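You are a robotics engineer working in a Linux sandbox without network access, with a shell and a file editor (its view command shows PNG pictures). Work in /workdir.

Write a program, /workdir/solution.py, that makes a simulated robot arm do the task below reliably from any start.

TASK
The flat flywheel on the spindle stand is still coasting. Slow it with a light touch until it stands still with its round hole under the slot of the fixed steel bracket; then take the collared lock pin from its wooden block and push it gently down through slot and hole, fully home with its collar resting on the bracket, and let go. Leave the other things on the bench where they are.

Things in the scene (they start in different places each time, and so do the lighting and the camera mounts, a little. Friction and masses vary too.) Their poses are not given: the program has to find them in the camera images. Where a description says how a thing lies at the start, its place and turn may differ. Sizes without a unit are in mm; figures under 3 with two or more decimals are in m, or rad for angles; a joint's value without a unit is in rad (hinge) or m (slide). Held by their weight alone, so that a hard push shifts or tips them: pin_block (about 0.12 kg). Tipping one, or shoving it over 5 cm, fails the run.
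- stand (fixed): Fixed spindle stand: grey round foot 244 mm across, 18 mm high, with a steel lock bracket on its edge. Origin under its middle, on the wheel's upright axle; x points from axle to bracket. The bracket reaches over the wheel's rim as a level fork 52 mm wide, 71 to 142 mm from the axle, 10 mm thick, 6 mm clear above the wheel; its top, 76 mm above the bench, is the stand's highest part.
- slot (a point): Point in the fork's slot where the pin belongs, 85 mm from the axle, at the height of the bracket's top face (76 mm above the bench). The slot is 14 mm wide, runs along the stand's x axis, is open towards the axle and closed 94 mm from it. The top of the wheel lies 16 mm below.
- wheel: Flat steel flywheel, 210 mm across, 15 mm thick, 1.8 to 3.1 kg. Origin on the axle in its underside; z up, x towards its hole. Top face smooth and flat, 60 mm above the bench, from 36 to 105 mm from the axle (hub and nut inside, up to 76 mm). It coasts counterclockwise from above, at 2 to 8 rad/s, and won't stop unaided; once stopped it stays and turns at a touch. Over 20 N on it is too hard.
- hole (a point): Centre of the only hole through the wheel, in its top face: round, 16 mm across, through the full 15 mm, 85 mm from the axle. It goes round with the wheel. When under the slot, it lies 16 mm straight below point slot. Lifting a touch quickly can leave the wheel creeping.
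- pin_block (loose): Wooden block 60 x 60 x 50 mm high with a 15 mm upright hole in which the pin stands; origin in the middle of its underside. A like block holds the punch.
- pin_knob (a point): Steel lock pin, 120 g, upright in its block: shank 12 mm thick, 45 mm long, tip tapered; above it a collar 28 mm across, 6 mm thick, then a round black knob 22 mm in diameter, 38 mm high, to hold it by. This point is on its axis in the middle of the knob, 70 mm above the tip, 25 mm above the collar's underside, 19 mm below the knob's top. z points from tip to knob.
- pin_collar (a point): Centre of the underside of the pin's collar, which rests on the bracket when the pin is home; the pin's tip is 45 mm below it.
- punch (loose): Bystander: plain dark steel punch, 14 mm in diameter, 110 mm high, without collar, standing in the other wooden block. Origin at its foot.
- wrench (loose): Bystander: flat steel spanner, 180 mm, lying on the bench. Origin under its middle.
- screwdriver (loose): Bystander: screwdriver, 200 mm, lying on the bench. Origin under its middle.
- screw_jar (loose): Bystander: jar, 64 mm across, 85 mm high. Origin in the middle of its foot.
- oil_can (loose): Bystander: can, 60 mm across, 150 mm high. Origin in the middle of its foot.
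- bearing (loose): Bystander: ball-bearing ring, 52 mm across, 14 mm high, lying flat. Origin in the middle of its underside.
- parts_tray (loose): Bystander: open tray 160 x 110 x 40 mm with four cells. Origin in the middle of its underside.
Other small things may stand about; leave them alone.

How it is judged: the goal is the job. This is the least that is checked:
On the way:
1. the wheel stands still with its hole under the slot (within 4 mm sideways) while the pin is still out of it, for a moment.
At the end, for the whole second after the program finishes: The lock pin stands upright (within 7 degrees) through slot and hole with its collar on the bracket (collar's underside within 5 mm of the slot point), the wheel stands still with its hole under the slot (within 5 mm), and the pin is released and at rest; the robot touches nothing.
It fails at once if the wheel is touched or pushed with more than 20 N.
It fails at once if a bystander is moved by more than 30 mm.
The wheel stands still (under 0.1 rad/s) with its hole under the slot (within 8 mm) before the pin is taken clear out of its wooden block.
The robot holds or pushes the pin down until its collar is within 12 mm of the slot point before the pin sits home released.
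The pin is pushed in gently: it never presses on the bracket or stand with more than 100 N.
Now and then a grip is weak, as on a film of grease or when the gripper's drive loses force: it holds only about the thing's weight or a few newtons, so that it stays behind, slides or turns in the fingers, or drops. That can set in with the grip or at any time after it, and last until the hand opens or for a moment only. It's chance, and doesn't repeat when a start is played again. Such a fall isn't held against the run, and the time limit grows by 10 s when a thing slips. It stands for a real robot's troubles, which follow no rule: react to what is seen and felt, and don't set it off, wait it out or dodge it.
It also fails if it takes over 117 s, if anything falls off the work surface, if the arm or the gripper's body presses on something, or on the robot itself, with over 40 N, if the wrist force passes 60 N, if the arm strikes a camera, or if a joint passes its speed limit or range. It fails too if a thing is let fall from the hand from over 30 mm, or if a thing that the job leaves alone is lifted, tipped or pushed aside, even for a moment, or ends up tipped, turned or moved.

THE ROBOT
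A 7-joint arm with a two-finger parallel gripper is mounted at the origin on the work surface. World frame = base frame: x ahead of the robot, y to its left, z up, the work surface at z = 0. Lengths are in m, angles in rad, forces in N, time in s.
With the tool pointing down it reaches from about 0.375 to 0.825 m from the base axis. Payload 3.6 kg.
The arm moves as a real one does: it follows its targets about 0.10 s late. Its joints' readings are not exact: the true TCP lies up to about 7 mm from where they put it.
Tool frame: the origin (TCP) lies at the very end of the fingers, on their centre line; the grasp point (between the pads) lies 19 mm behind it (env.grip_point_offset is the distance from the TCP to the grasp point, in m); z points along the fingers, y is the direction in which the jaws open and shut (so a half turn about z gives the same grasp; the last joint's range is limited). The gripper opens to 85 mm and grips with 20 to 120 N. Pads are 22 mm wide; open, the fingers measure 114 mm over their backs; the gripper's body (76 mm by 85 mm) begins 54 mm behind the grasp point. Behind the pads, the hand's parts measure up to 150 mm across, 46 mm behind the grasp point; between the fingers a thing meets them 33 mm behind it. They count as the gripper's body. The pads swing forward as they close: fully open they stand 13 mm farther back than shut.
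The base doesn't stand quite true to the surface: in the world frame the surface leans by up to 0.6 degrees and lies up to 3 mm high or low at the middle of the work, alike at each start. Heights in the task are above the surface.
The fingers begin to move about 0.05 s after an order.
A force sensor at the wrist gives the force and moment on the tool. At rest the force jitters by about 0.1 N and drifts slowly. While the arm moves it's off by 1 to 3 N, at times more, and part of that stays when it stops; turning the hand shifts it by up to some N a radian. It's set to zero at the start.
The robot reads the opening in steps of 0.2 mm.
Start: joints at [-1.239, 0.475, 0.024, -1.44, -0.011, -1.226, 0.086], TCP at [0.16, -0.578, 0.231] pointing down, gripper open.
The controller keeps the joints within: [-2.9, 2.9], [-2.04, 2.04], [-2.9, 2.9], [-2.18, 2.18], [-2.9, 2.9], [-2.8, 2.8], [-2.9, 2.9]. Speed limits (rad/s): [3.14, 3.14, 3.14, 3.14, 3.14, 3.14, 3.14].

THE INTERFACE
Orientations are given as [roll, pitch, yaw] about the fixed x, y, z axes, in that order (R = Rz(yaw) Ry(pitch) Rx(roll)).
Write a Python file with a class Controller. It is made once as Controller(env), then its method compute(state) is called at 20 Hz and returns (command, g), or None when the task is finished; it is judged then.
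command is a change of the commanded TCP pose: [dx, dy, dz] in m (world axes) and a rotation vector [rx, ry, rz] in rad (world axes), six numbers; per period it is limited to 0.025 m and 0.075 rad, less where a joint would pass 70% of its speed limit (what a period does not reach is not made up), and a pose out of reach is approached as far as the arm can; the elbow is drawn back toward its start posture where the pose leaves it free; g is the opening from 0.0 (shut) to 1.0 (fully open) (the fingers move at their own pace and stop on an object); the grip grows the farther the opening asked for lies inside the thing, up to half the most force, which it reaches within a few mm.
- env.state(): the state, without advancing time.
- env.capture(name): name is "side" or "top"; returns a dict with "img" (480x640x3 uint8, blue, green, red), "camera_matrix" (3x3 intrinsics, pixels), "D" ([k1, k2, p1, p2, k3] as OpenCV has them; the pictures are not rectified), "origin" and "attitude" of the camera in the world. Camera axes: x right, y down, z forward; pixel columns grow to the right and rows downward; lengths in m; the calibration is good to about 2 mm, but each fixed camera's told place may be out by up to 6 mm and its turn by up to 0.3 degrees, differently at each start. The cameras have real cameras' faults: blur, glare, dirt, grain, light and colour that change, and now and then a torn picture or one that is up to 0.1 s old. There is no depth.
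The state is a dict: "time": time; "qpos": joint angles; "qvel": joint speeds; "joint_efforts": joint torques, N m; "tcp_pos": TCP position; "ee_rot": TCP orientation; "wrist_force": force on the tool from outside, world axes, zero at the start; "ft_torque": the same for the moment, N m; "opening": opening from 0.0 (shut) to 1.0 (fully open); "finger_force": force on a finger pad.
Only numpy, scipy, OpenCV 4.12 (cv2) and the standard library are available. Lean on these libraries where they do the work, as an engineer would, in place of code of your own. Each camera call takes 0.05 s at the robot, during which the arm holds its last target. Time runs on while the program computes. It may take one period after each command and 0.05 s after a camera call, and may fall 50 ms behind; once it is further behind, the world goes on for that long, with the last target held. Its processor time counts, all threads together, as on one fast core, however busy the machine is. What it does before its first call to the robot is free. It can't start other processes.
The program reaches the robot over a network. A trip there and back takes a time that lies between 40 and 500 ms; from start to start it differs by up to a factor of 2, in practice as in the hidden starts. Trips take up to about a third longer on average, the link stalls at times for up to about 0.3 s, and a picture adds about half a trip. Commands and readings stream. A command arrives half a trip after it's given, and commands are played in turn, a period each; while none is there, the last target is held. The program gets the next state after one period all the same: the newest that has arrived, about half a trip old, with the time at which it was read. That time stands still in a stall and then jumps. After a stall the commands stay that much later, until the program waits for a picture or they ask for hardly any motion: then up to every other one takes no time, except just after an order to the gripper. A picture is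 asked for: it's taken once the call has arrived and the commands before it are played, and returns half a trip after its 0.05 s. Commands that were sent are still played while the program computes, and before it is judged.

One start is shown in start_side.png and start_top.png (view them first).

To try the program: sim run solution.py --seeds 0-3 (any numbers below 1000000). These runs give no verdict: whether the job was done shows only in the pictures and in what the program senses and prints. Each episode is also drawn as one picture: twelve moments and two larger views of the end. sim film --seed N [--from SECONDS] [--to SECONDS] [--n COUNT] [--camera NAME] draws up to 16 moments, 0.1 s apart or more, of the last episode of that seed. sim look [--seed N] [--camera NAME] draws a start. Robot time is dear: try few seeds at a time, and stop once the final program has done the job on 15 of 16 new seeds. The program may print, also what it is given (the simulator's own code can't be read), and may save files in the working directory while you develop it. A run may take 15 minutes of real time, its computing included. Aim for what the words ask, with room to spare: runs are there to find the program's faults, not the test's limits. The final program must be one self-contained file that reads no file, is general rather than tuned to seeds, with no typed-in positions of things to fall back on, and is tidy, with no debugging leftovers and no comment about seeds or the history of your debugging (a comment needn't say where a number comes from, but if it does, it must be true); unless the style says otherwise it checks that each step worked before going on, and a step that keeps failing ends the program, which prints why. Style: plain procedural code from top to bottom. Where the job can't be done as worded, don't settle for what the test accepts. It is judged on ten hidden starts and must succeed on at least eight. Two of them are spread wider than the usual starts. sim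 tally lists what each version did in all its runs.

View /workdir/start_side.png

View /workdir/start_top.png

```bash
cd /workdir; ls -la; sim --help; sim run --help; sim look --help; sim film --help; nproc; python3 -V
```

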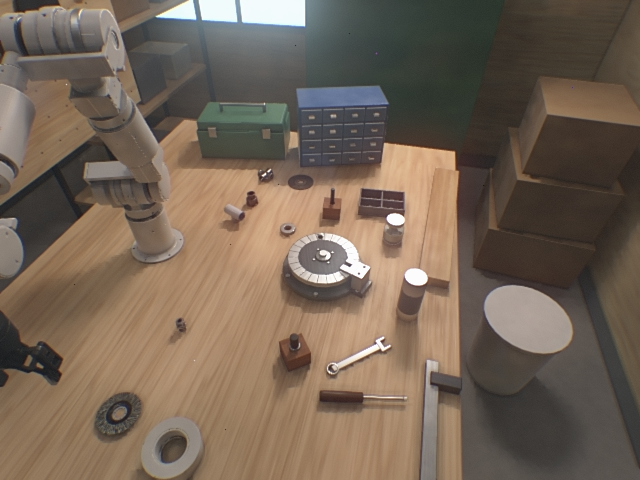

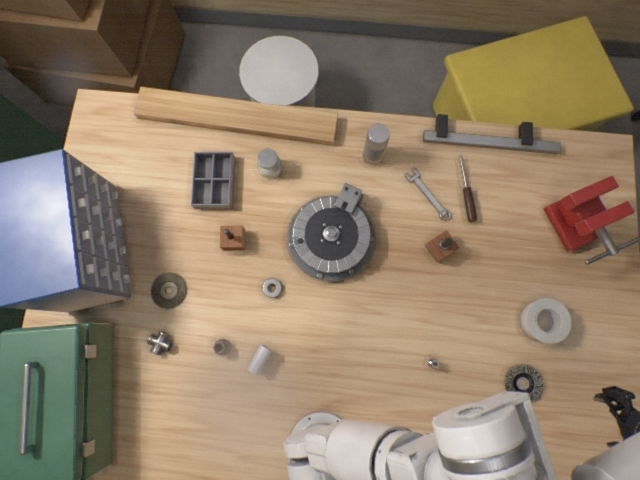

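```text
total 760
drwxr-xr-x  3 agent agent   4096 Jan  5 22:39 .
drwxr-xr-x 23 root  root    4096 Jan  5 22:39 ..
drwxr-xr-x  2 agent agent   4096 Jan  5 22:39 pics
-rw-r--r--  1 agent agent 380487 Jan  1  1970 start_side.png
-rw-r--r--  1 agent agent 380973 Jan  1  1970 start_top.png
usage: sim [-h] {run,look,film,tally} ...

positional arguments:
  {run,look,film,tally}

options:
  -h, --help            show this help message and exit
usage: sim run [-h] [--seeds SEEDS] [--film] program

positional arguments:
  program

options:
  -h, --help     show this help message and exit
  --seeds SEEDS
  --film
usage: sim look [-h] [--seed SEED] [--camera CAMERA]

options:
  -h, --help       show this help message and exit
  --seed SEED
  --camera CAMERA
usage: sim film [-h] [--seed SEED] [--from START] [--to STOP] [--n N]
                [--camera CAMERA]

options:
  -h, --help       show this help message and exit
  --seed SEED
  --from START
  --to STOP
  --n N
  --camera CAMERA
4
Python 3.13.15
```

```bash
cd /workdir; mkdir -p data; cat > probe0.py <<'E'
import numpy as np, pickle, time, os
class Controller:
    def __init__(s, env):
        s.env=env; s.n=0
    def compute(s, st):
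        env=s.env
        print({k:(np.round(v,4)) for k,v in st.items()}, env.grip_point_offset, [a for a in dir(env) if not a.startswith('_')])
        out=[]
        for i in range(40):
            nm='top' if (i<16 or i%2) and i<32 else 'side'
            t0=env.state()['time']; c=env.capture(nm); t1=env.state()['time']
            c['name']=nm;c['t0']=t0;c['t1']=t1; out.append(c)
        print([round(c['t1'],3) for c in out])
        for c in (out[0],out[-1]): print({k:v for k,v in c.items() if k!='img'})
        pickle.dump(out,open('data/p0_%.5f.pkl'%out[0]['origin'][0],'wb'))
        return None
E
time sim run probe0.py --seeds 0-3; ls data pics; python3 -c "import cv2,scipy,matplotlib;print(1)"
```

```text
seed 0: ran (15.42 s, 0.07 s of it while the program computed)
  peaks (forces smoothed over 0.04 s; joint_speed as a share of its limit): {'wrist_N': 0.02, 'joint_speed': 0.0}
  printed:
    {'time': np.float64(0.0), 'qpos': array([-1.2431,  0.4792,  0.0265, -1.4404, -0.0114, -1.2251,  0.0846]), 'qvel': array([-0.001 , -0.0005, -0.0008,  0.0009,  0.0008,  0.0015, -0.0002]), 'joint_efforts': array([  0.0956, -36.7255,  -2.219 ,  19.0215,  -1.6985,   0.1619,
             0.0576]), 'tcp_pos': array([ 0.16  , -0.5786,  0.2288]), 'ee_rot': array([-3.1404e+00,  3.1000e-03, -1.2997e+00]), 'wrist_force': array([0., 0., 0.]), 'ft_torque': array([-0.0021, -0.0014, -0.0031]), 'finger_force': np.float64(0.0), 'opening': np.float64(1.0005)} 0.0187 ['Unreachable', 'capture', 'grip_point_offset', 'state']
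    [0.25, 0.6, 0.95, 1.308, 1.658, 2.008, 2.358, 2.708, 3.058, 3.417, 3.767, 4.117, 4.467, 4.817, 5.167, 5.525, 5.875, 6.225, 6.575, 6.925, 7.275, 7.625, 7.975, 8.333, 8.683, 9.033, 9.383, 9.733, 10.083, 10.433, 10.783, 11.133, 11.492, 11.842, 12.192, 12.542, 12.892, 13.242, 13.592, 13.942]
    {'camera_matrix': array([[434.88,   0.  , 322.87],
           [  0.  , 434.32, 239.47],
           [  0.  ,   0.  ,   1.  ]]), 'D': array([-5.412e-02,  6.110e-02, -9.800e-04, -9.000e-05, -2.060e-02]), 'origin': array([0.27783348, 0.02489638, 1.20381308]), 'attitude': array([-2.92629623, -0.0044845 , -1.54891835]), 'name': 'top', 't0': 0.0, 't1': 0.25}
    {'camera_matrix': array([[393.66,   0.  , 311.07],
           [  0.  , 392.64, 241.75],
           [  0.  ,   0.  ,   1.  ]]), 'D': array([-0.05142,  0.05377, -0.00019,  0.00067, -0.01749]), 'origin': array([ 0.72636213, -0.78280393,  0.87521997]), 'attitude': array([-2.33814453,  0.01481699,  0.22859789]), 'name': 'side', 't0': 13.5917, 't1': 13.9417}
seed 1: ran (15.14 s)
  peaks (forces smoothed over 0.04 s; joint_speed as a share of its limit): {'wrist_N': 0.02, 'joint_speed': 0.0}
  printed:
    {'time': np.float64(0.0), 'qpos': array([-1.243 ,  0.4792,  0.0265, -1.4404, -0.0114, -1.2251,  0.0845]), 'qvel': array([-0.0008, -0.0001,  0.0013,  0.0018,  0.001 ,  0.0006,  0.0001]), 'joint_efforts': array([  0.104 , -36.663 ,  -2.1889,  19.0959,  -1.6428,   0.1859,
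             0.0566]), 'tcp_pos': array([ 0.16  , -0.5786,  0.2288]), 'ee_rot': array([-3.1404e+00,  3.1000e-03, -1.2997e+00]), 'wrist_force': array([0., 0., 0.]), 'ft_torque': array([ 0.0031, -0.0071,  0.0021]), 'finger_force': np.float64(0.0), 'opening': np.float64(1.0005)} 0.0187 ['Unreachable', 'capture', 'grip_point_offset', 'state']
    [0.242, 0.592, 0.933, 1.283, 1.633, 1.975, 2.325, 2.667, 3.017, 3.358, 3.708, 4.058, 4.4, 4.75, 5.092, 5.442, 5.783, 6.133, 6.475, 6.825, 7.167, 7.508, 7.858, 8.208, 8.55, 8.9, 9.242, 9.592, 9.933, 10.283, 10.625, 10.975, 11.317, 11.667, 12.008, 12.358, 12.7, 13.05, 13.4, 13.742]
    {'camera_matrix': array([[434.88,   0.  , 322.87],
           [  0.  , 434.32, 239.47],
           [  0.  ,   0.  ,   1.  ]]), 'D': array([-5.412e-02,  6.110e-02, -9.800e-04, -9.000e-05, -2.060e-02]), 'origin': array([0.27711773, 0.0455567 , 1.18568575]), 'attitude': array([-2.91832128e+00,  8.96063236e-06, -1.68260021e+00]), 'name': 'top', 't0': 0.0, 't1': 0.2417}
    {'camera_matrix': array([[393.66,   0.  , 311.07],
           [  0.  , 392.64, 241.75],
           [  0.  ,   0.  ,   1.  ]]), 'D': array([-0.05142,  0.05377, -0.00019,  0.00067, -0.01749]), 'origin': array([ 0.74282281, -0.78537274,  0.87097625]), 'attitude': array([-2.3193394 ,  0.01016538,  0.26704675]), 'name': 'side', 't0': 13.4, 't1': 13.7417}
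seed 2: ran (18.03 s)
  peaks (forces smoothed over 0.04 s; joint_speed as a share of its limit): {'wrist_N': 0.02, 'joint_speed': 0.0}
  printed:
    {'time': np.float64(0.0), 'qpos': array([-1.243 ,  0.4792,  0.0265, -1.4404, -0.0115, -1.2251,  0.0845]), 'qvel': array([ 0.0008,  0.0003,  0.0008,  0.    ,  0.0008,  0.    , -0.0003]), 'joint_efforts': array([ 9.45000e-02, -3.67203e+01, -2.28230e+00,  1.90208e+01,
           -1.68140e+00,  1.66100e-01, -1.00000e-02]), 'tcp_pos': array([ 0.16  , -0.5786,  0.2288]), 'ee_rot': array([-3.1404e+00,  3.1000e-03, -1.2997e+00]), 'wrist_force': array([0., 0., 0.]), 'ft_torque': array([ 0.0008,  0.0041, -0.0022]), 'finger_force': np.float64(0.0), 'opening': np.float64(1.0005)} 0.0187 ['Unreachable', 'capture', 'grip_point_offset', 'state']
    [0.3, 0.717, 1.125, 1.55, 1.967, 2.392, 2.808, 3.225, 3.633, 4.067, 4.483, 4.9, 5.317, 5.725, 6.15, 6.575, 6.992, 7.408, 7.825, 8.25, 8.667, 9.075, 9.5, 9.917, 10.333, 10.758, 11.167, 11.583, 12.0, 12.433, 12.85, 13.258, 13.683, 14.108, 14.525, 14.942, 15.358, 15.783, 16.2, 16.608]
    {'camera_matrix': array([[434.88,   0.  , 322.87],
           [  0.  , 434.32, 239.47],
           [  0.  ,   0.  ,   1.  ]]), 'D': array([-5.412e-02,  6.110e-02, -9.800e-04, -9.000e-05, -2.060e-02]), 'origin': array([0.27494192, 0.01689912, 1.18696569]), 'attitude': array([-2.92271320e+00,  8.04392382e-05, -1.43365466e+00]), 'name': 'top', 't0': 0.0, 't1': 0.3}
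    {'camera_matrix': array([[393.66,   0.  , 311.07],
           [  0.  , 392.64, 241.75],
           [  0.  ,   0.  ,   1.  ]]), 'D': array([-0.05142,  0.05377, -0.00019,  0.00067, -0.01749]), 'origin': array([ 0.72785584, -0.77445565,  0.87915147]), 'attitude': array([-2.32033472, -0.01648488,  0.25525627]), 'name': 'side', 't0': 16.2, 't1': 16.6083}
seed 3: ran (17.69 s)
  peaks (forces smoothed over 0.04 s; joint_speed as a share of its limit): {'wrist_N': 0.02, 'joint_speed': 0.0}
  printed:
    {'time': np.float64(0.0), 'qpos': array([-1.243 ,  0.4792,  0.0265, -1.4404, -0.0114, -1.2251,  0.0845]), 'qvel': array([ 0.0003,  0.0006, -0.0001,  0.0003,  0.0003, -0.0009, -0.0004]), 'joint_efforts': array([  0.1579, -36.6936,  -2.2497,  18.9637,  -1.683 ,   0.2024,
             0.0697]), 'tcp_pos': array([ 0.16  , -0.5786,  0.2288]), 'ee_rot': array([-3.1404e+00,  3.1000e-03, -1.2997e+00]), 'wrist_force': array([0., 0., 0.]), 'ft_torque': array([-0.0021, -0.0029, -0.0044]), 'finger_force': np.float64(0.0), 'opening': np.float64(1.0005)} 0.0187 ['Unreachable', 'capture', 'grip_point_offset', 'state']
    [0.292, 0.7, 1.117, 1.525, 1.933, 2.342, 2.758, 3.167, 3.575, 3.992, 4.4, 4.808, 5.217, 5.625, 6.033, 6.442, 6.85, 7.258, 7.667, 8.075, 8.492, 8.9, 9.308, 9.725, 10.133, 10.542, 10.95, 11.358, 11.767, 12.175, 12.592, 13.0, 13.408, 13.817, 14.225, 14.633, 15.042, 15.458, 15.867, 16.275]
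    {'camera_matrix': array([[434.88,   0.  , 322.87],
           [  0.  , 434.32, 239.47],
           [  0.  ,   0.  ,   1.  ]]), 'D': array([-5.412e-02,  6.110e-02, -9.800e-04, -9.000e-05, -2.060e-02]), 'origin': array([0.30447777, 0.01211491, 1.21878887]), 'attitude': array([-2.96770218,  0.00520573, -1.55702364]), 'name': 'top', 't0': 0.0, 't1': 0.2917}
    {'camera_matrix': array([[393.66,   0.  , 311.07],
           [  0.  , 392.64, 241.75],
           [  0.  ,   0.  ,   1.  ]]), 'D': array([-0.05142,  0.05377, -0.00019,  0.00067, -0.01749]), 'origin': array([ 0.74301163, -0.77290719,  0.86948953]), 'attitude': array([-2.32770616, -0.00578493,  0.27002427]), 'name': 'side', 't0': 15.8667, 't1': 16.275}
4 run
data:
p0_0.27494.pkl
p0_0.27712.pkl
p0_0.27783.pkl
p0_0.30448.pkl

pics:

real	1m22.388s
user	0m0.050s
sys	0m0.009s
Traceback (most recent call last):
  File "<string>", line 1, in <module>
    import cv2,scipy,matplotlib;print(1)
    ^^^^^^^^^^^^^^^^^^^^^^^^^^^
ModuleNotFoundError: No module named 'matplotlib'
```

```bash
cd /workdir; cat > v0.py <<'E'
import pickle,glob,cv2,numpy as np
fs=sorted(glob.glob('data/p0*'))
T=[];S=[]
for f in fs:
    o=pickle.load(open(f,'rb'))
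    T.append(o[0]['img']);S.append(o[-1]['img'])
cv2.imwrite('a.png',np.vstack([np.hstack(T[:2]),np.hstack(T[2:])]))
cv2.imwrite('b.png',np.vstack([np.hstack(S[:2]),np.hstack(S[2:])]))
o=pickle.load(open('data/p0_0.27783.pkl','rb'))
a=cv2.imread('start_top.png')[170:300,210:470];b=cv2.imread('start_side.png')[180:380,200:460]
cv2.imwrite('c.png',cv2.resize(np.vstack([a,b]),None,fx=4.5,fy=4.5,interpolation=cv2.INTER_CUBIC))
E
python3 v0.py; ls pics
```

View /workdir/a.png

View /workdir/b.png

View /workdir/c.png

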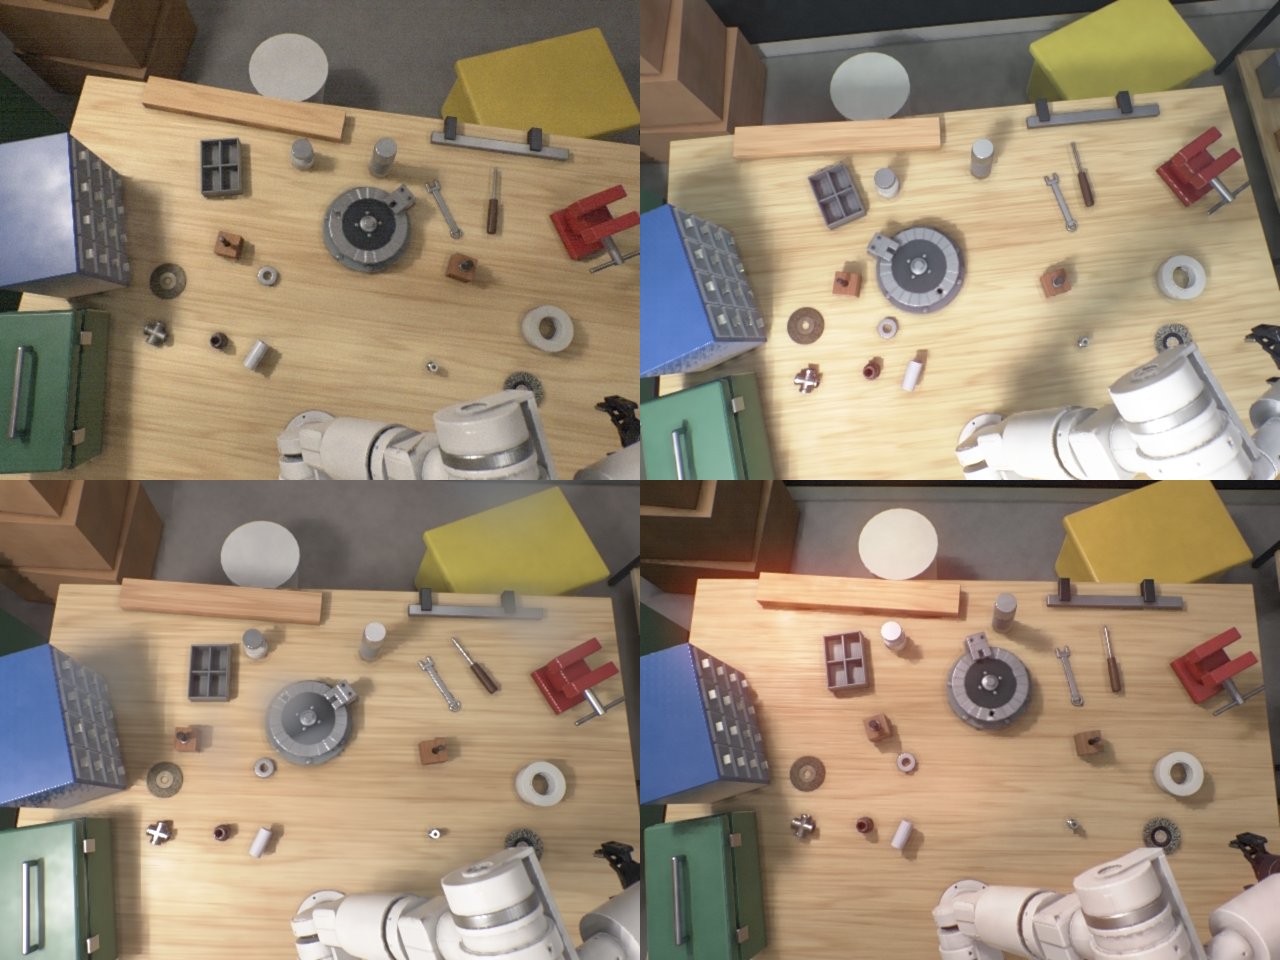

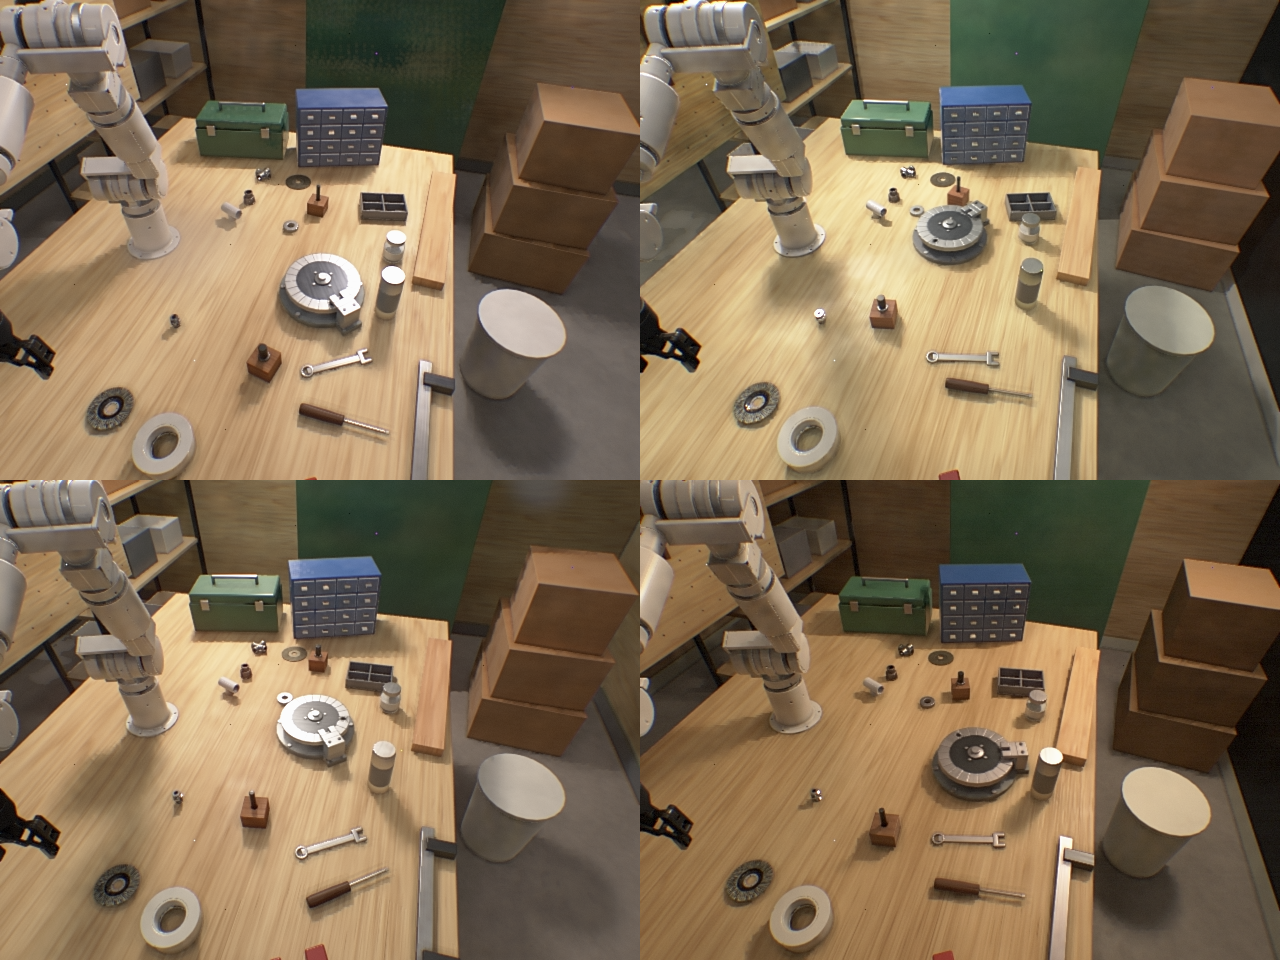

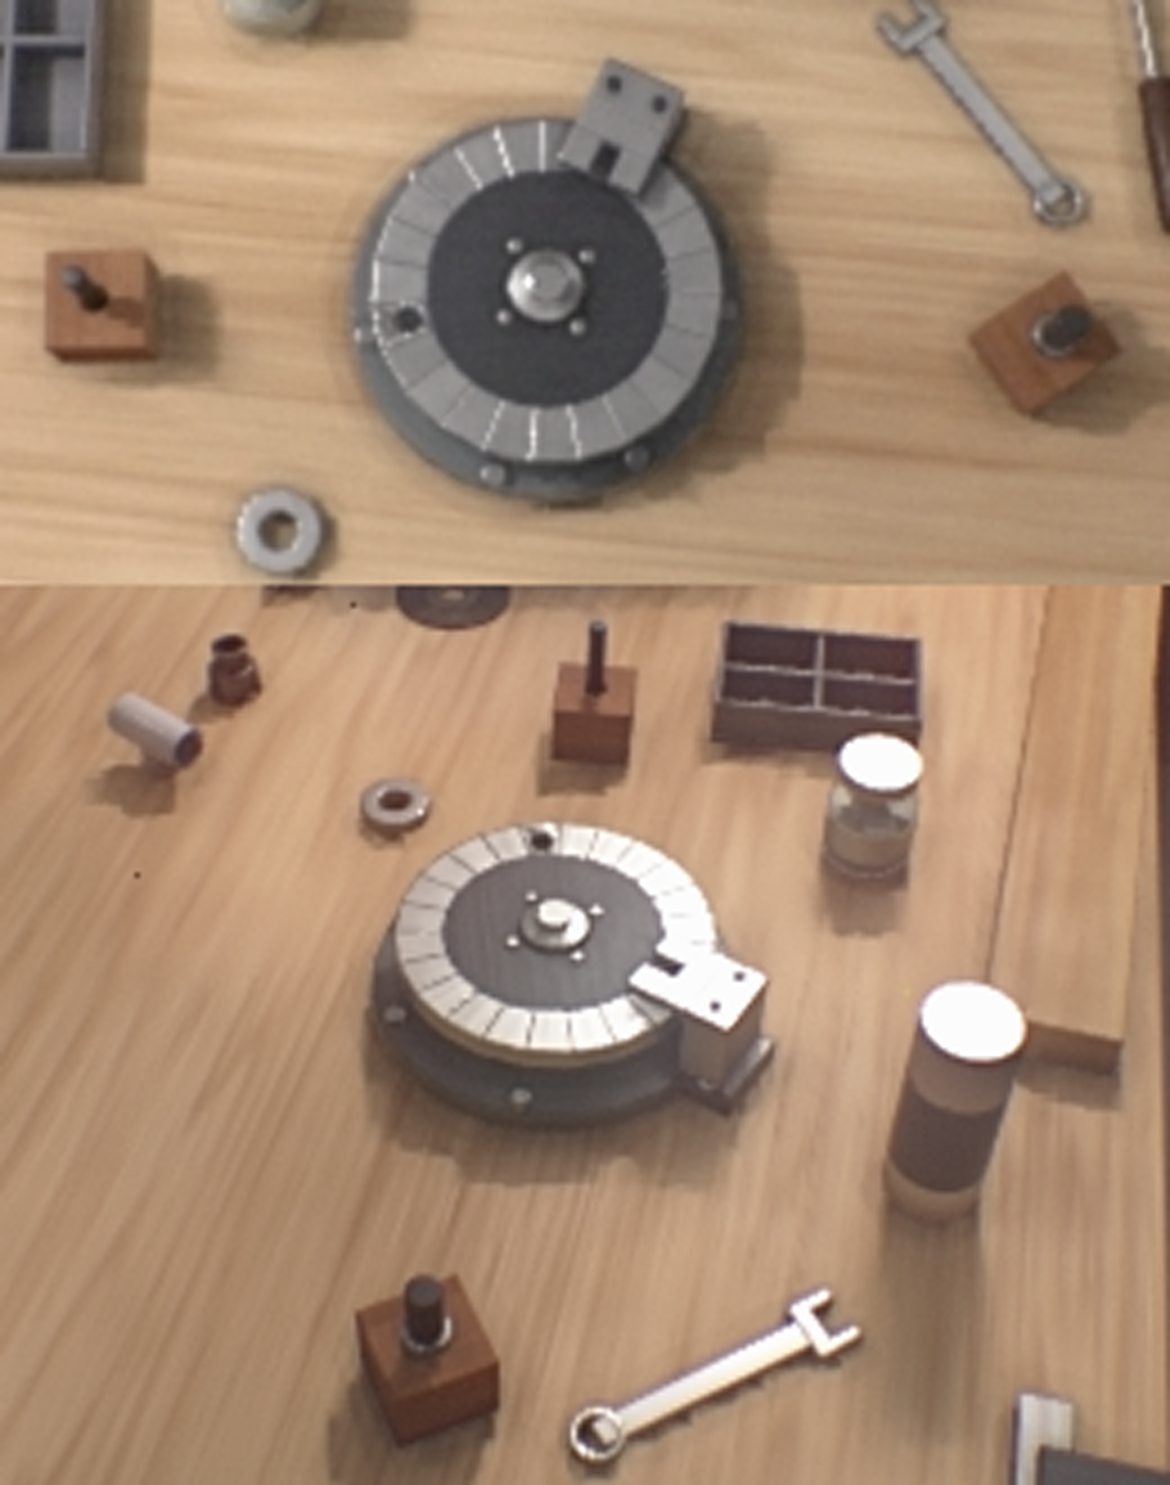

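```bash
cd /workdir; cat > probe1.py <<'E'
import numpy as np, pickle
class Controller:
    def __init__(s, env):
        s.env=env
    def compute(s, st):
        env=s.env
        out=[]
        for nm in ['top','side']*3:
            c=env.capture(nm); c['name']=nm;c['t1']=env.state()['time']; out.append(c)
        print('%.5f'%out[0]['origin'][0], out[-1]['t1']-out[-2]['t1'])
        pickle.dump(out,open('data/p0_%.5f.pkl'%out[0]['origin'][0],'wb'))
        return None
E
time sim run probe1.py --seeds 4-23 | grep -v -e peaks -e printed | paste - -
```

```bash
cd /workdir; cat > vis.py <<'E'
import cv2, numpy as np, pickle, glob
from scipy.spatial.transform import Rotation as Rot
def project(cam,P):
    P=np.asarray(P,float)
    q=(P-cam['origin'])@Rot.from_euler('xyz',cam['attitude']).as_matrix()
    uv=cv2.projectPoints(q.reshape(-1,1,3),np.zeros(3),np.zeros(3),cam['camera_matrix'],cam['D'])[0]
    return uv.reshape(P.shape[:-1]+(2,)).astype(np.float32)
def ortho(cam,c,z,half,step,yaw=0,img=None):
    a=np.arange(-half,half+step/2,step); X,Y=np.meshgrid(a,a,indexing='ij')
    P=np.stack([c[0]+X*np.cos(yaw)-Y*np.sin(yaw),c[1]+X*np.sin(yaw)+Y*np.cos(yaw),X*0+z],-1)
    return cv2.remap(cam['img'] if img is None else img,project(cam,P),None,cv2.INTER_CUBIC),P
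def load():
    R=[]
    for f in sorted(glob.glob('data/p0*')):
        o=pickle.load(open(f,'rb')); d={}
        for n in ('top','side'):
            cs=[c for c in o if c['name']==n][:3]
            d[n]=dict(cs[0],img=np.median([c['img'] for c in cs],0).astype(np.uint8),all=cs)
        R.append(d)
    return R
def grid(L,n):
    L=list(L)
    while len(L)%n: L.append(L[0]*0)
    return np.vstack([np.hstack(L[i:i+n]) for i in range(0,len(L),n)])
def coarse(cam):
    s=.003
    im,P=ortho(cam,(.55,0),.06,.42,s)
    g=np.log(cv2.cvtColor(im,cv2.COLOR_BGR2GRAY).astype(np.float32)+10)
    z=cv2.Sobel(g,-1,0,1)+1j*cv2.Sobel(g,-1,1,0)
    z=z*z/(abs(z)**2+.3**2)
    a=np.arange(-40,41)*s; k=a[:,None]+1j*a[None]; r=abs(k)+1e-9
    K=(k/r)**2*sum(np.exp(-.5*((r-r0)/.002)**2) for r0 in(.072,.105)); K/=abs(K).sum()
    sc=cv2.filter2D(z.real.copy(),-1,K.real.copy())+cv2.filter2D(z.imag.copy(),-1,K.imag.copy())
    i=np.unravel_index(sc.argmax(),sc.shape); m=sc.max()
    sc[np.linalg.norm(P-P[i],axis=-1)<.015]=0
    return P[i],m,sc.max()
if __name__=='__main__':
    T=[];S=[]
    for d in load():
        a=coarse(d['top']);b=coarse(d['side']);print(a[0],np.round(a[1:],2),b[0],np.round(b[1:],2))
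        T.append(ortho(d['top']['all'][0],a[0],.06,.15,.001)[0]);S.append(ortho(d['side']['all'][0],b[0],.06,.15,.001)[0])
    cv2.imwrite('a.png',grid(T,6));cv2.imwrite('b.png',grid(S,6))
E
python3 vis.py
```

View /workdir/a.png

View /workdir/b.png

```text
seed 4: ran (3.28 s)	    0.29266 0.32499999999999996
seed 5: ran (3.93 s)	    0.28113 0.4416000000000002
seed 6: ran (3.03 s)	    0.27276 0.2832999999999999
seed 7: ran (3.66 s)	    0.26342 0.39169999999999994
seed 8: ran (3.35 s)	    0.27758 0.3415999999999999
seed 9: ran (3.13 s)	    0.29193 0.3084
seed 10: ran (3.44 s)	    0.27355 0.35840000000000005
seed 11: ran (3.7 s)	    0.29061 0.40000000000000013
seed 12: ran (3.08 s)	    0.28562 0.30000000000000004
seed 13: ran (3.2 s)	    0.30132 0.3167
seed 14: ran (2.83 s)	    0.30638 0.2583
seed 15: ran (3.09 s)	    0.30692 0.2999999999999998
seed 16: ran (2.96 s)	    0.26576 0.2749999999999999
seed 17: ran (2.87 s)	    0.28150 0.2583
seed 18: ran (2.97 s)	    0.30806 0.2749999999999999
seed 19: ran (2.81 s)	    0.29830 0.25
seed 20: ran (3.67 s)	    0.27644 0.40000000000000013
seed 21: ran (3.52 s)	    0.30356 0.3749999999999998
seed 22: ran (2.84 s)	    0.27222 0.2583000000000002
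seed 23: ran (3.1 s)	    0.28354 0.2999999999999998
20 run	

real	1m41.552s
user	0m0.052s
sys	0m0.016s
```

```text
[0.472 0.126 0.06 ] [0.77 0.37] [0.472 0.129 0.06 ] [0.61 0.33]
[0.424 0.093 0.06 ] [0.77 0.37] [0.43 0.09 0.06] [0.62 0.31]
[0.454 0.006 0.06 ] [0.71 0.32] [0.454 0.012 0.06 ] [0.74 0.35]
[0.484 0.048 0.06 ] [0.8  0.32] [0.487 0.054 0.06 ] [0.62 0.33]
[ 0.577 -0.048  0.06 ] [0.73 0.34] [ 0.577 -0.039  0.06 ] [0.61 0.29]
[ 0.583 -0.063  0.06 ] [0.74 0.36] [ 0.586 -0.06   0.06 ] [0.67 0.3 ]
[ 0.436 -0.024  0.06 ] [0.77 0.33] [ 0.439 -0.027  0.06 ] [0.65 0.3 ]
[0.475 0.141 0.06 ] [0.75 0.36] [0.478 0.132 0.06 ] [0.71 0.37]
[0.517 0.057 0.06 ] [0.82 0.34] [0.517 0.054 0.06 ] [0.67 0.35]
[0.532 0.066 0.06 ] [0.63 0.3 ] [0.529 0.063 0.06 ] [0.63 0.35]
[0.541 0.111 0.06 ] [0.76 0.37] [0.535 0.114 0.06 ] [0.28 0.27]
[ 0.526 -0.006  0.06 ] [0.64 0.3 ] [ 0.532 -0.009  0.06 ] [0.6  0.25]
[0.532 0.087 0.06 ] [0.79 0.4 ] [0.526 0.09  0.06 ] [0.68 0.4 ]
[0.553 0.15  0.06 ] [0.78 0.36] [0.55  0.147 0.06 ] [0.68 0.28]
[0.607 0.045 0.06 ] [0.7  0.29] [0.613 0.051 0.06 ] [0.55 0.28]
[5.02000000e-01 3.88578059e-16 6.00000000e-02] [0.75 0.36] [4.93000000e-01 3.88578059e-16 6.00000000e-02] [0.63 0.28]
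[ 0.517 -0.072  0.06 ] [0.67 0.34] [ 0.52  -0.078  0.06 ] [0.61 0.28]
[0.604 0.042 0.06 ] [0.78 0.43] [0.601 0.036 0.06 ] [0.7  0.29]
[0.514 0.075 0.06 ] [0.81 0.38] [0.505 0.072 0.06 ] [0.76 0.34]
[0.628 0.036 0.06 ] [0.75 0.35] [0.616 0.03  0.06 ] [0.66 0.28]
[ 0.613 -0.051  0.06 ] [0.75 0.33] [ 0.616 -0.048  0.06 ] [0.73 0.36]
[ 0.613 -0.063  0.06 ] [0.8  0.37] [ 0.613 -0.075  0.06 ] [0.76 0.38]
[ 0.532 -0.075  0.06 ] [0.82 0.39] [ 0.529 -0.075  0.06 ] [0.72 0.37]
[0.496 0.072 0.06 ] [0.7  0.32] [0.493 0.078 0.06 ] [0.56 0.31]
```

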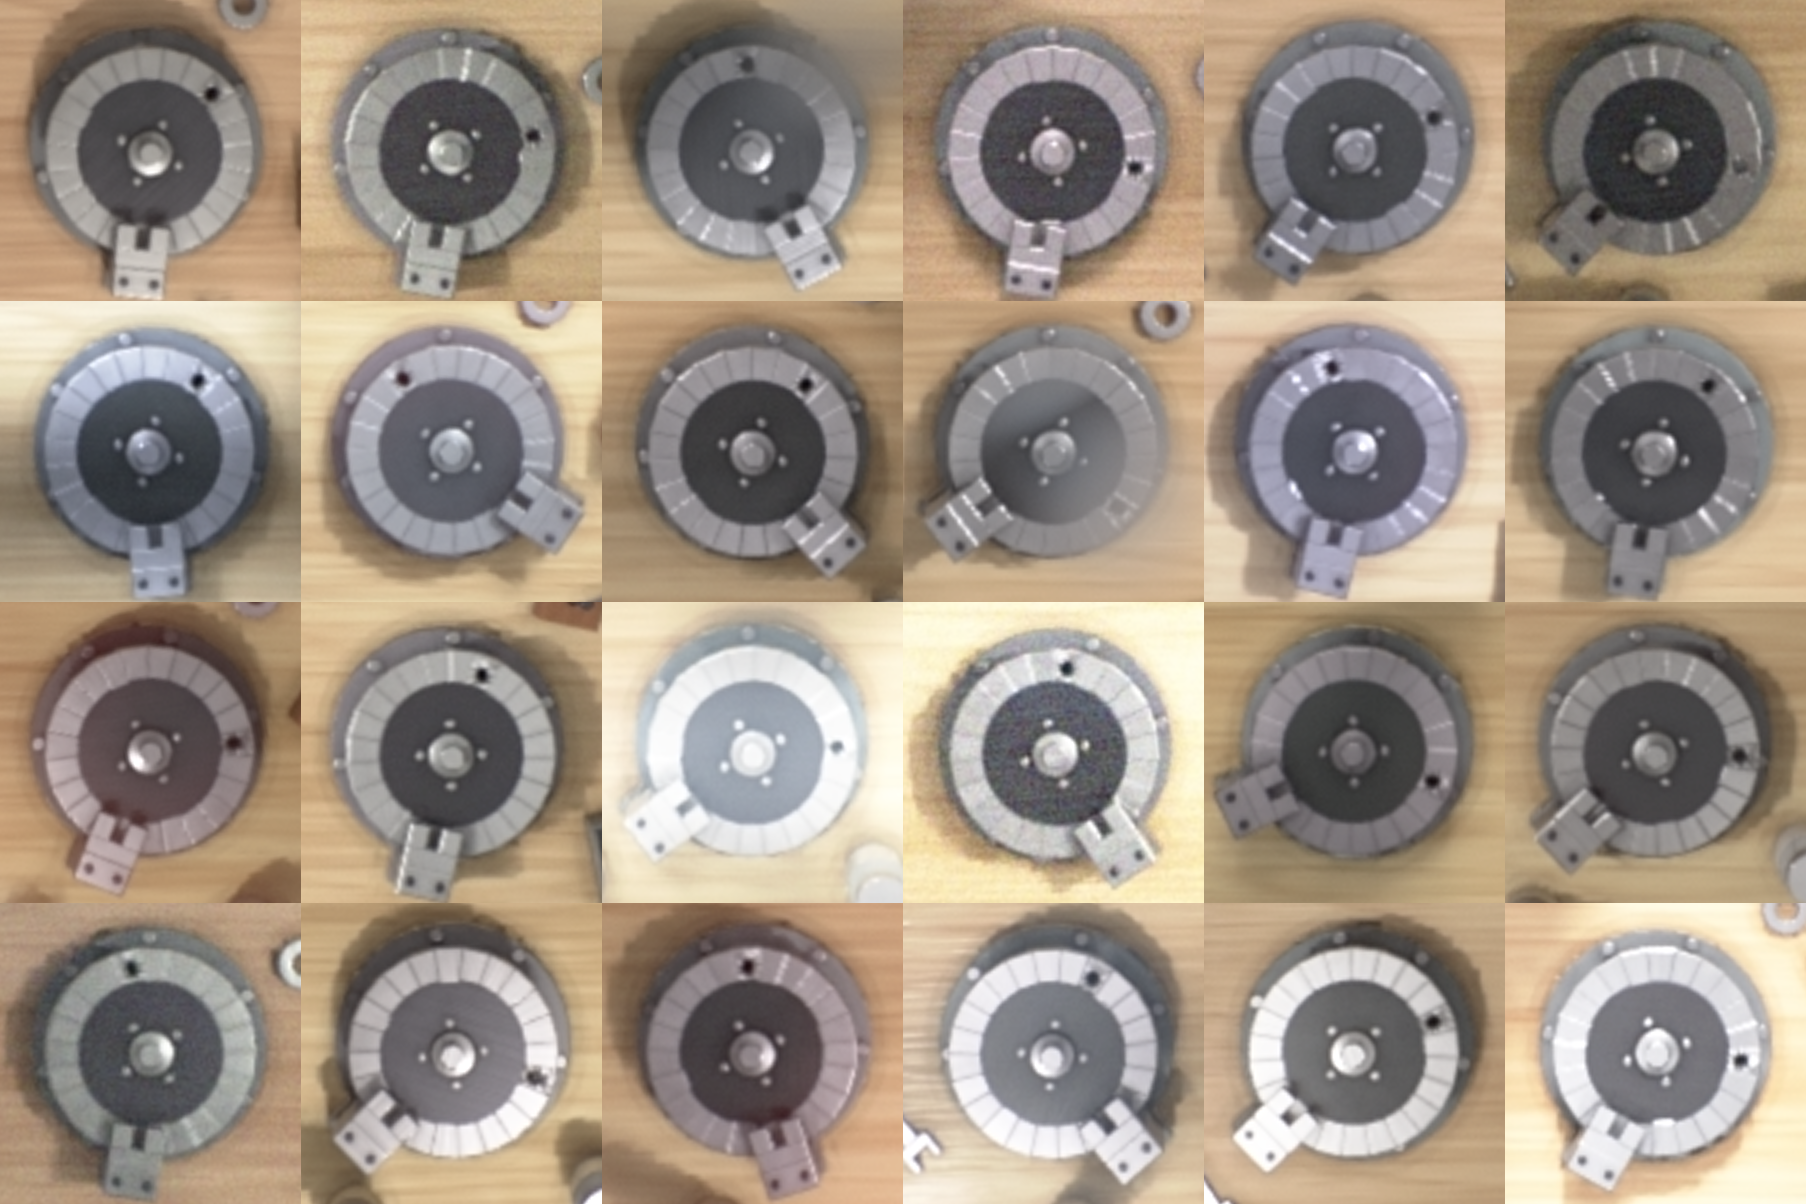

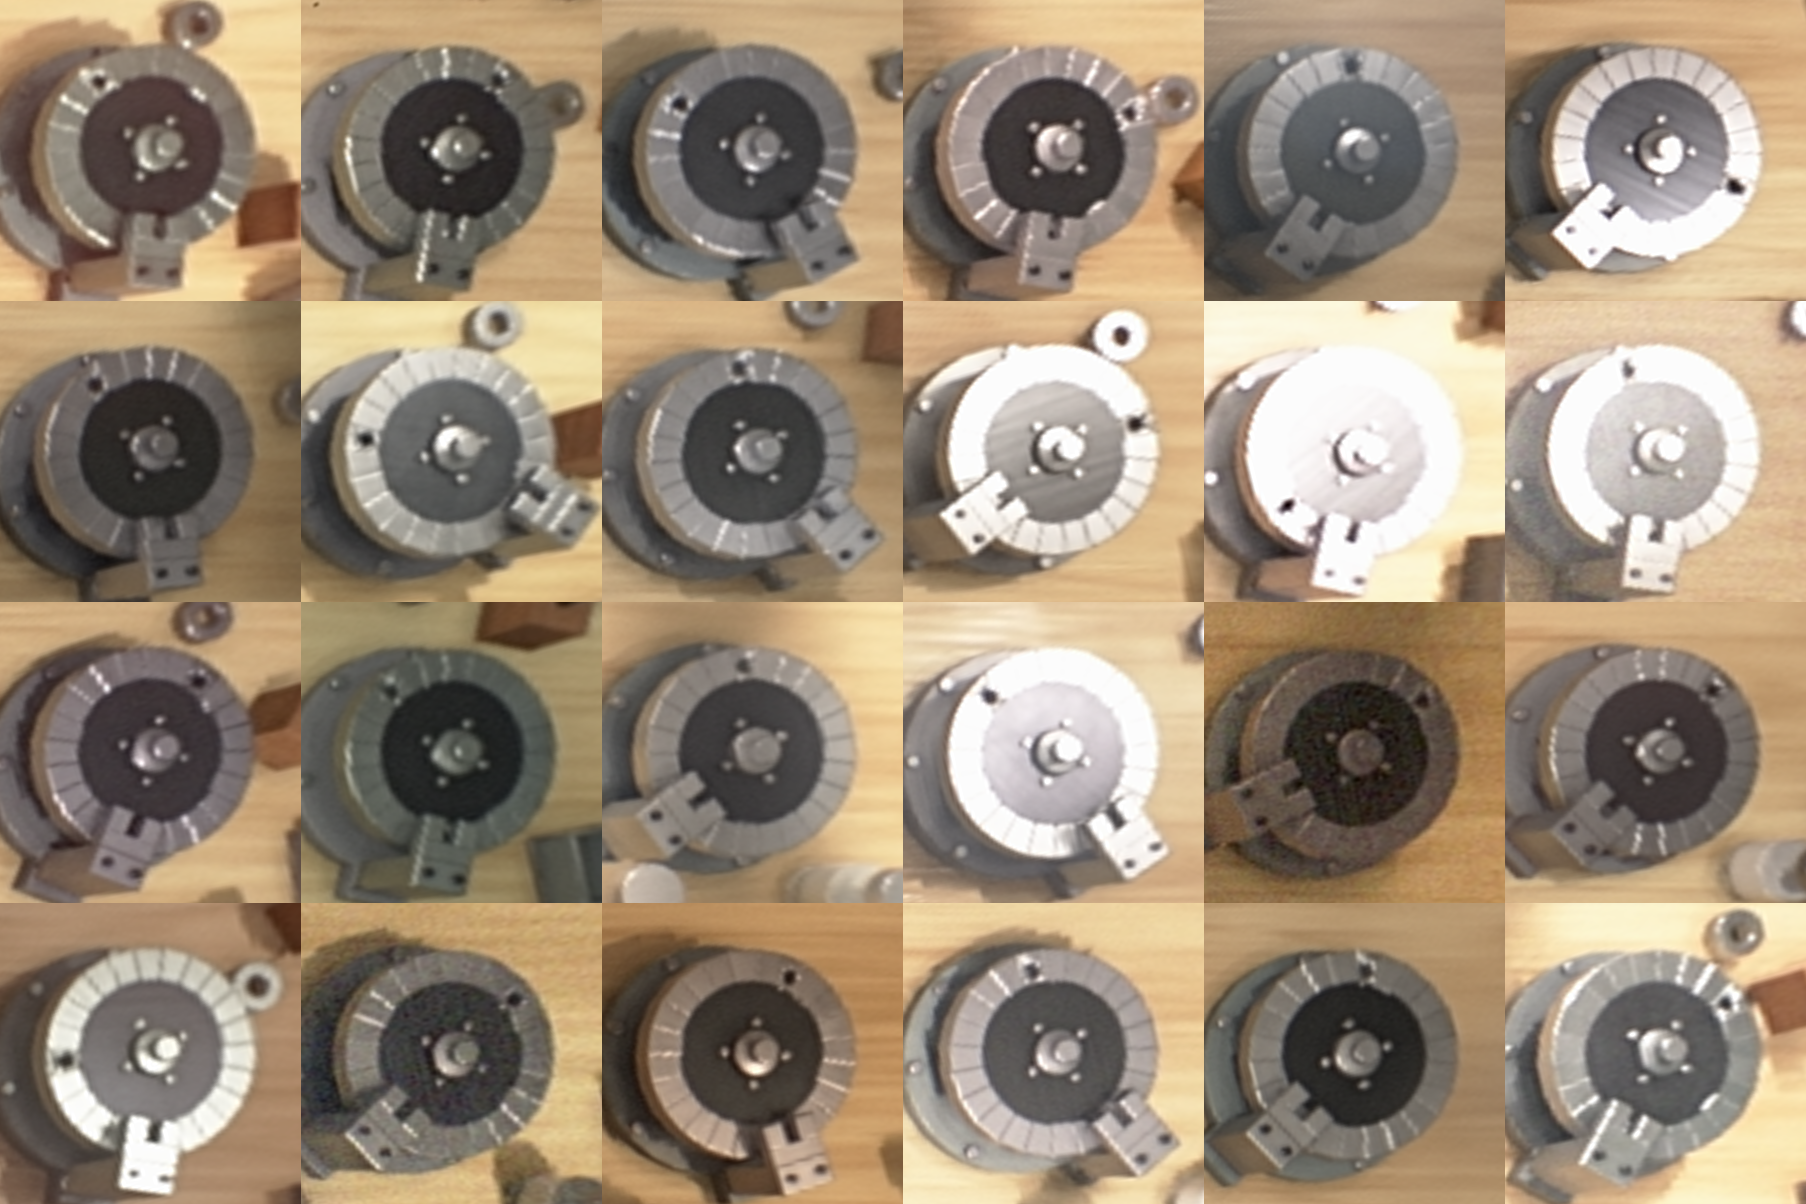

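```bash
cd /workdir; cat > v1.py <<'E'
from vis import *
from scipy.optimize import least_squares
from scipy.ndimage import gaussian_filter1d as g1
def grey(c): return np.log(cv2.cvtColor(c['img'],cv2.COLOR_BGR2GRAY).astype(np.float32)+15)
def samp(cam,c,z,pts):
    w=c+pts
    return cv2.remap(grey(cam),project(cam,np.stack([w.real,w.imag,0*w.real+z],-1)),None,cv2.INTER_CUBIC)
def refine(cam,c):
    u=np.exp(1j*np.radians(np.arange(0,360,2)))
    for it in range(2):
        r=np.arange(.064,.0801,.00025)
        v=g1(g1(samp(cam,c,.06,u[:,None]*r),1,axis=0,mode='wrap'),5,axis=1,order=1)
        p=c+u*r[v.argmax(1)]
        s=least_squares(lambda x:abs(p-x[0]-1j*x[1])-x[2],[c.real,c.imag,.072],loss='cauchy',f_scale=.0006)
        c=s.x[0]+1j*s.x[1]
    return c,s.x[2],np.mean(abs(s.fun)<.001)
A=np.radians(np.arange(0,360,.25))
ring=np.exp(2j*np.pi*np.arange(12)/12)
def spot(cam,c,z,p,r0,r1):
    u=np.exp(1j*A)[:,None]
    i=samp(cam,c,z,u*(p+np.r_[0,ring[::2]*r0*.5,ring*r0])).mean(1)
    o=samp(cam,c,z,u*(p+ring*r1))
    return o.mean(1)-i,o.std(1)
WT={'top':[],'side':[]};ST={'top':[],'side':[]};res=[]
for d in load():
    c0=coarse(d['top'])[0];c0=c0[0]+1j*c0[1];row=[];rr={}
    for n in d:
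        b=coarse(d[n])[0]
        c,r,q=refine(d[n],b[0]+1j*b[1])
        s=[spot(d[n],c,.076,.129+y*1j,.003,.008) for y in(-.015,.015)]
        s=np.minimum(s[0][0]-s[0][1],s[1][0]-s[1][1]); yaw=A[s.argmax()]
        row+=[r*1000,q,np.degrees(yaw),s.max()];rr[n]=(c,yaw)
        ST[n].append(ortho(d[n],(c.real,c.imag),.076,.16,.0004,yaw)[0])
        for cam in d[n]['all']:
            h,sd=spot(cam,c,.06,.085,.005,.011); h=h-.5*sd
            h[np.cos(A-yaw)>.9]=0
            if h.max()>.25: WT[n].append(ortho(cam,(c.real,c.imag),.06,.16,.0004,A[h.argmax()])[0])
    print(np.round(row,2));res.append(rr)
pickle.dump(res,open('data/st.pkl','wb'))
cv2.imwrite('a.png',grid([cv2.normalize(np.mean(x,0),None,0,255,cv2.NORM_MINMAX) for x in(*WT.values(),*ST.values())],2))
pickle.dump([np.mean(x,0) for x in(*WT.values(),*ST.values())],open('data/mean.pkl','wb'))
E
python3 -c "
import numpy as np;np.set_printoptions(suppress=True,linewidth=200);exec(open('v1.py').read())"
```

View /workdir/a.png

```text
[ 71.96   0.93 354.5    0.34  71.39   0.86 354.5    0.24]
[ 72.03   0.82 350.25   0.44  71.15   0.8  351.     0.27]
[72.44  0.9  28.5   0.34 72.32  0.86 29.25  0.37]
[ 71.91   0.96 350.5    0.44  71.23   0.73 351.     0.46]
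[ 71.95   0.84 326.     0.29  72.57   0.85 326.25   0.21]
[ 72.06   0.88 316.     0.37  71.65   0.84 316.5    0.27]
[72.31  0.86  4.5   0.38 71.14  0.88  5.25  0.28]
[72.12  0.86 55.5   0.26 71.75  0.94 55.5   0.27]
[72.16  0.94 41.5   0.42 71.85  0.92 42.25  0.44]
[ 72.78   0.89 307.5    0.39  70.96   0.83 307.     0.38]
[ 71.46   0.84 346.5    0.28  69.     0.64 346.5    0.23]
[ 71.91   0.92 350.75   0.31  70.63   0.86 351.     0.2 ]
[ 72.16   0.92 338.5    0.27  71.91   0.84 339.     0.43]
[ 71.57   0.92 347.75   0.42  71.1    0.88 348.5    0.4 ]
[ 71.77   0.93 307.25   0.23  72.28   0.84 307.5    0.33]
[71.86  0.89 33.75  0.35 71.6   0.87 34.75  0.37]
[ 71.76   0.92 296.25   0.3   71.87   0.88 296.5    0.29]
[ 71.82   0.91 314.     0.31  71.58   0.86 314.25   0.23]
[ 72.34   0.92 351.25   0.32  72.16   0.86 351.5    0.34]
[ 72.83   0.87 314.25   0.43  71.57   0.82 314.25   0.21]
[71.68  0.84 17.25  0.33 71.26  0.88 18.    0.46]
[72.37  0.88 40.25  0.35 71.79  0.94 40.5   0.41]
[ 72.1    0.92 314.25   0.31  71.54   0.89 314.25   0.29]
[ 71.75   0.91 331.     0.32  71.52   0.72 331.5    0.24]
[ WARN:0@91.946] global loadsave.cpp:1063 imwrite_ Unsupported depth image for selected encoder is fallbacked to CV_8U.
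```

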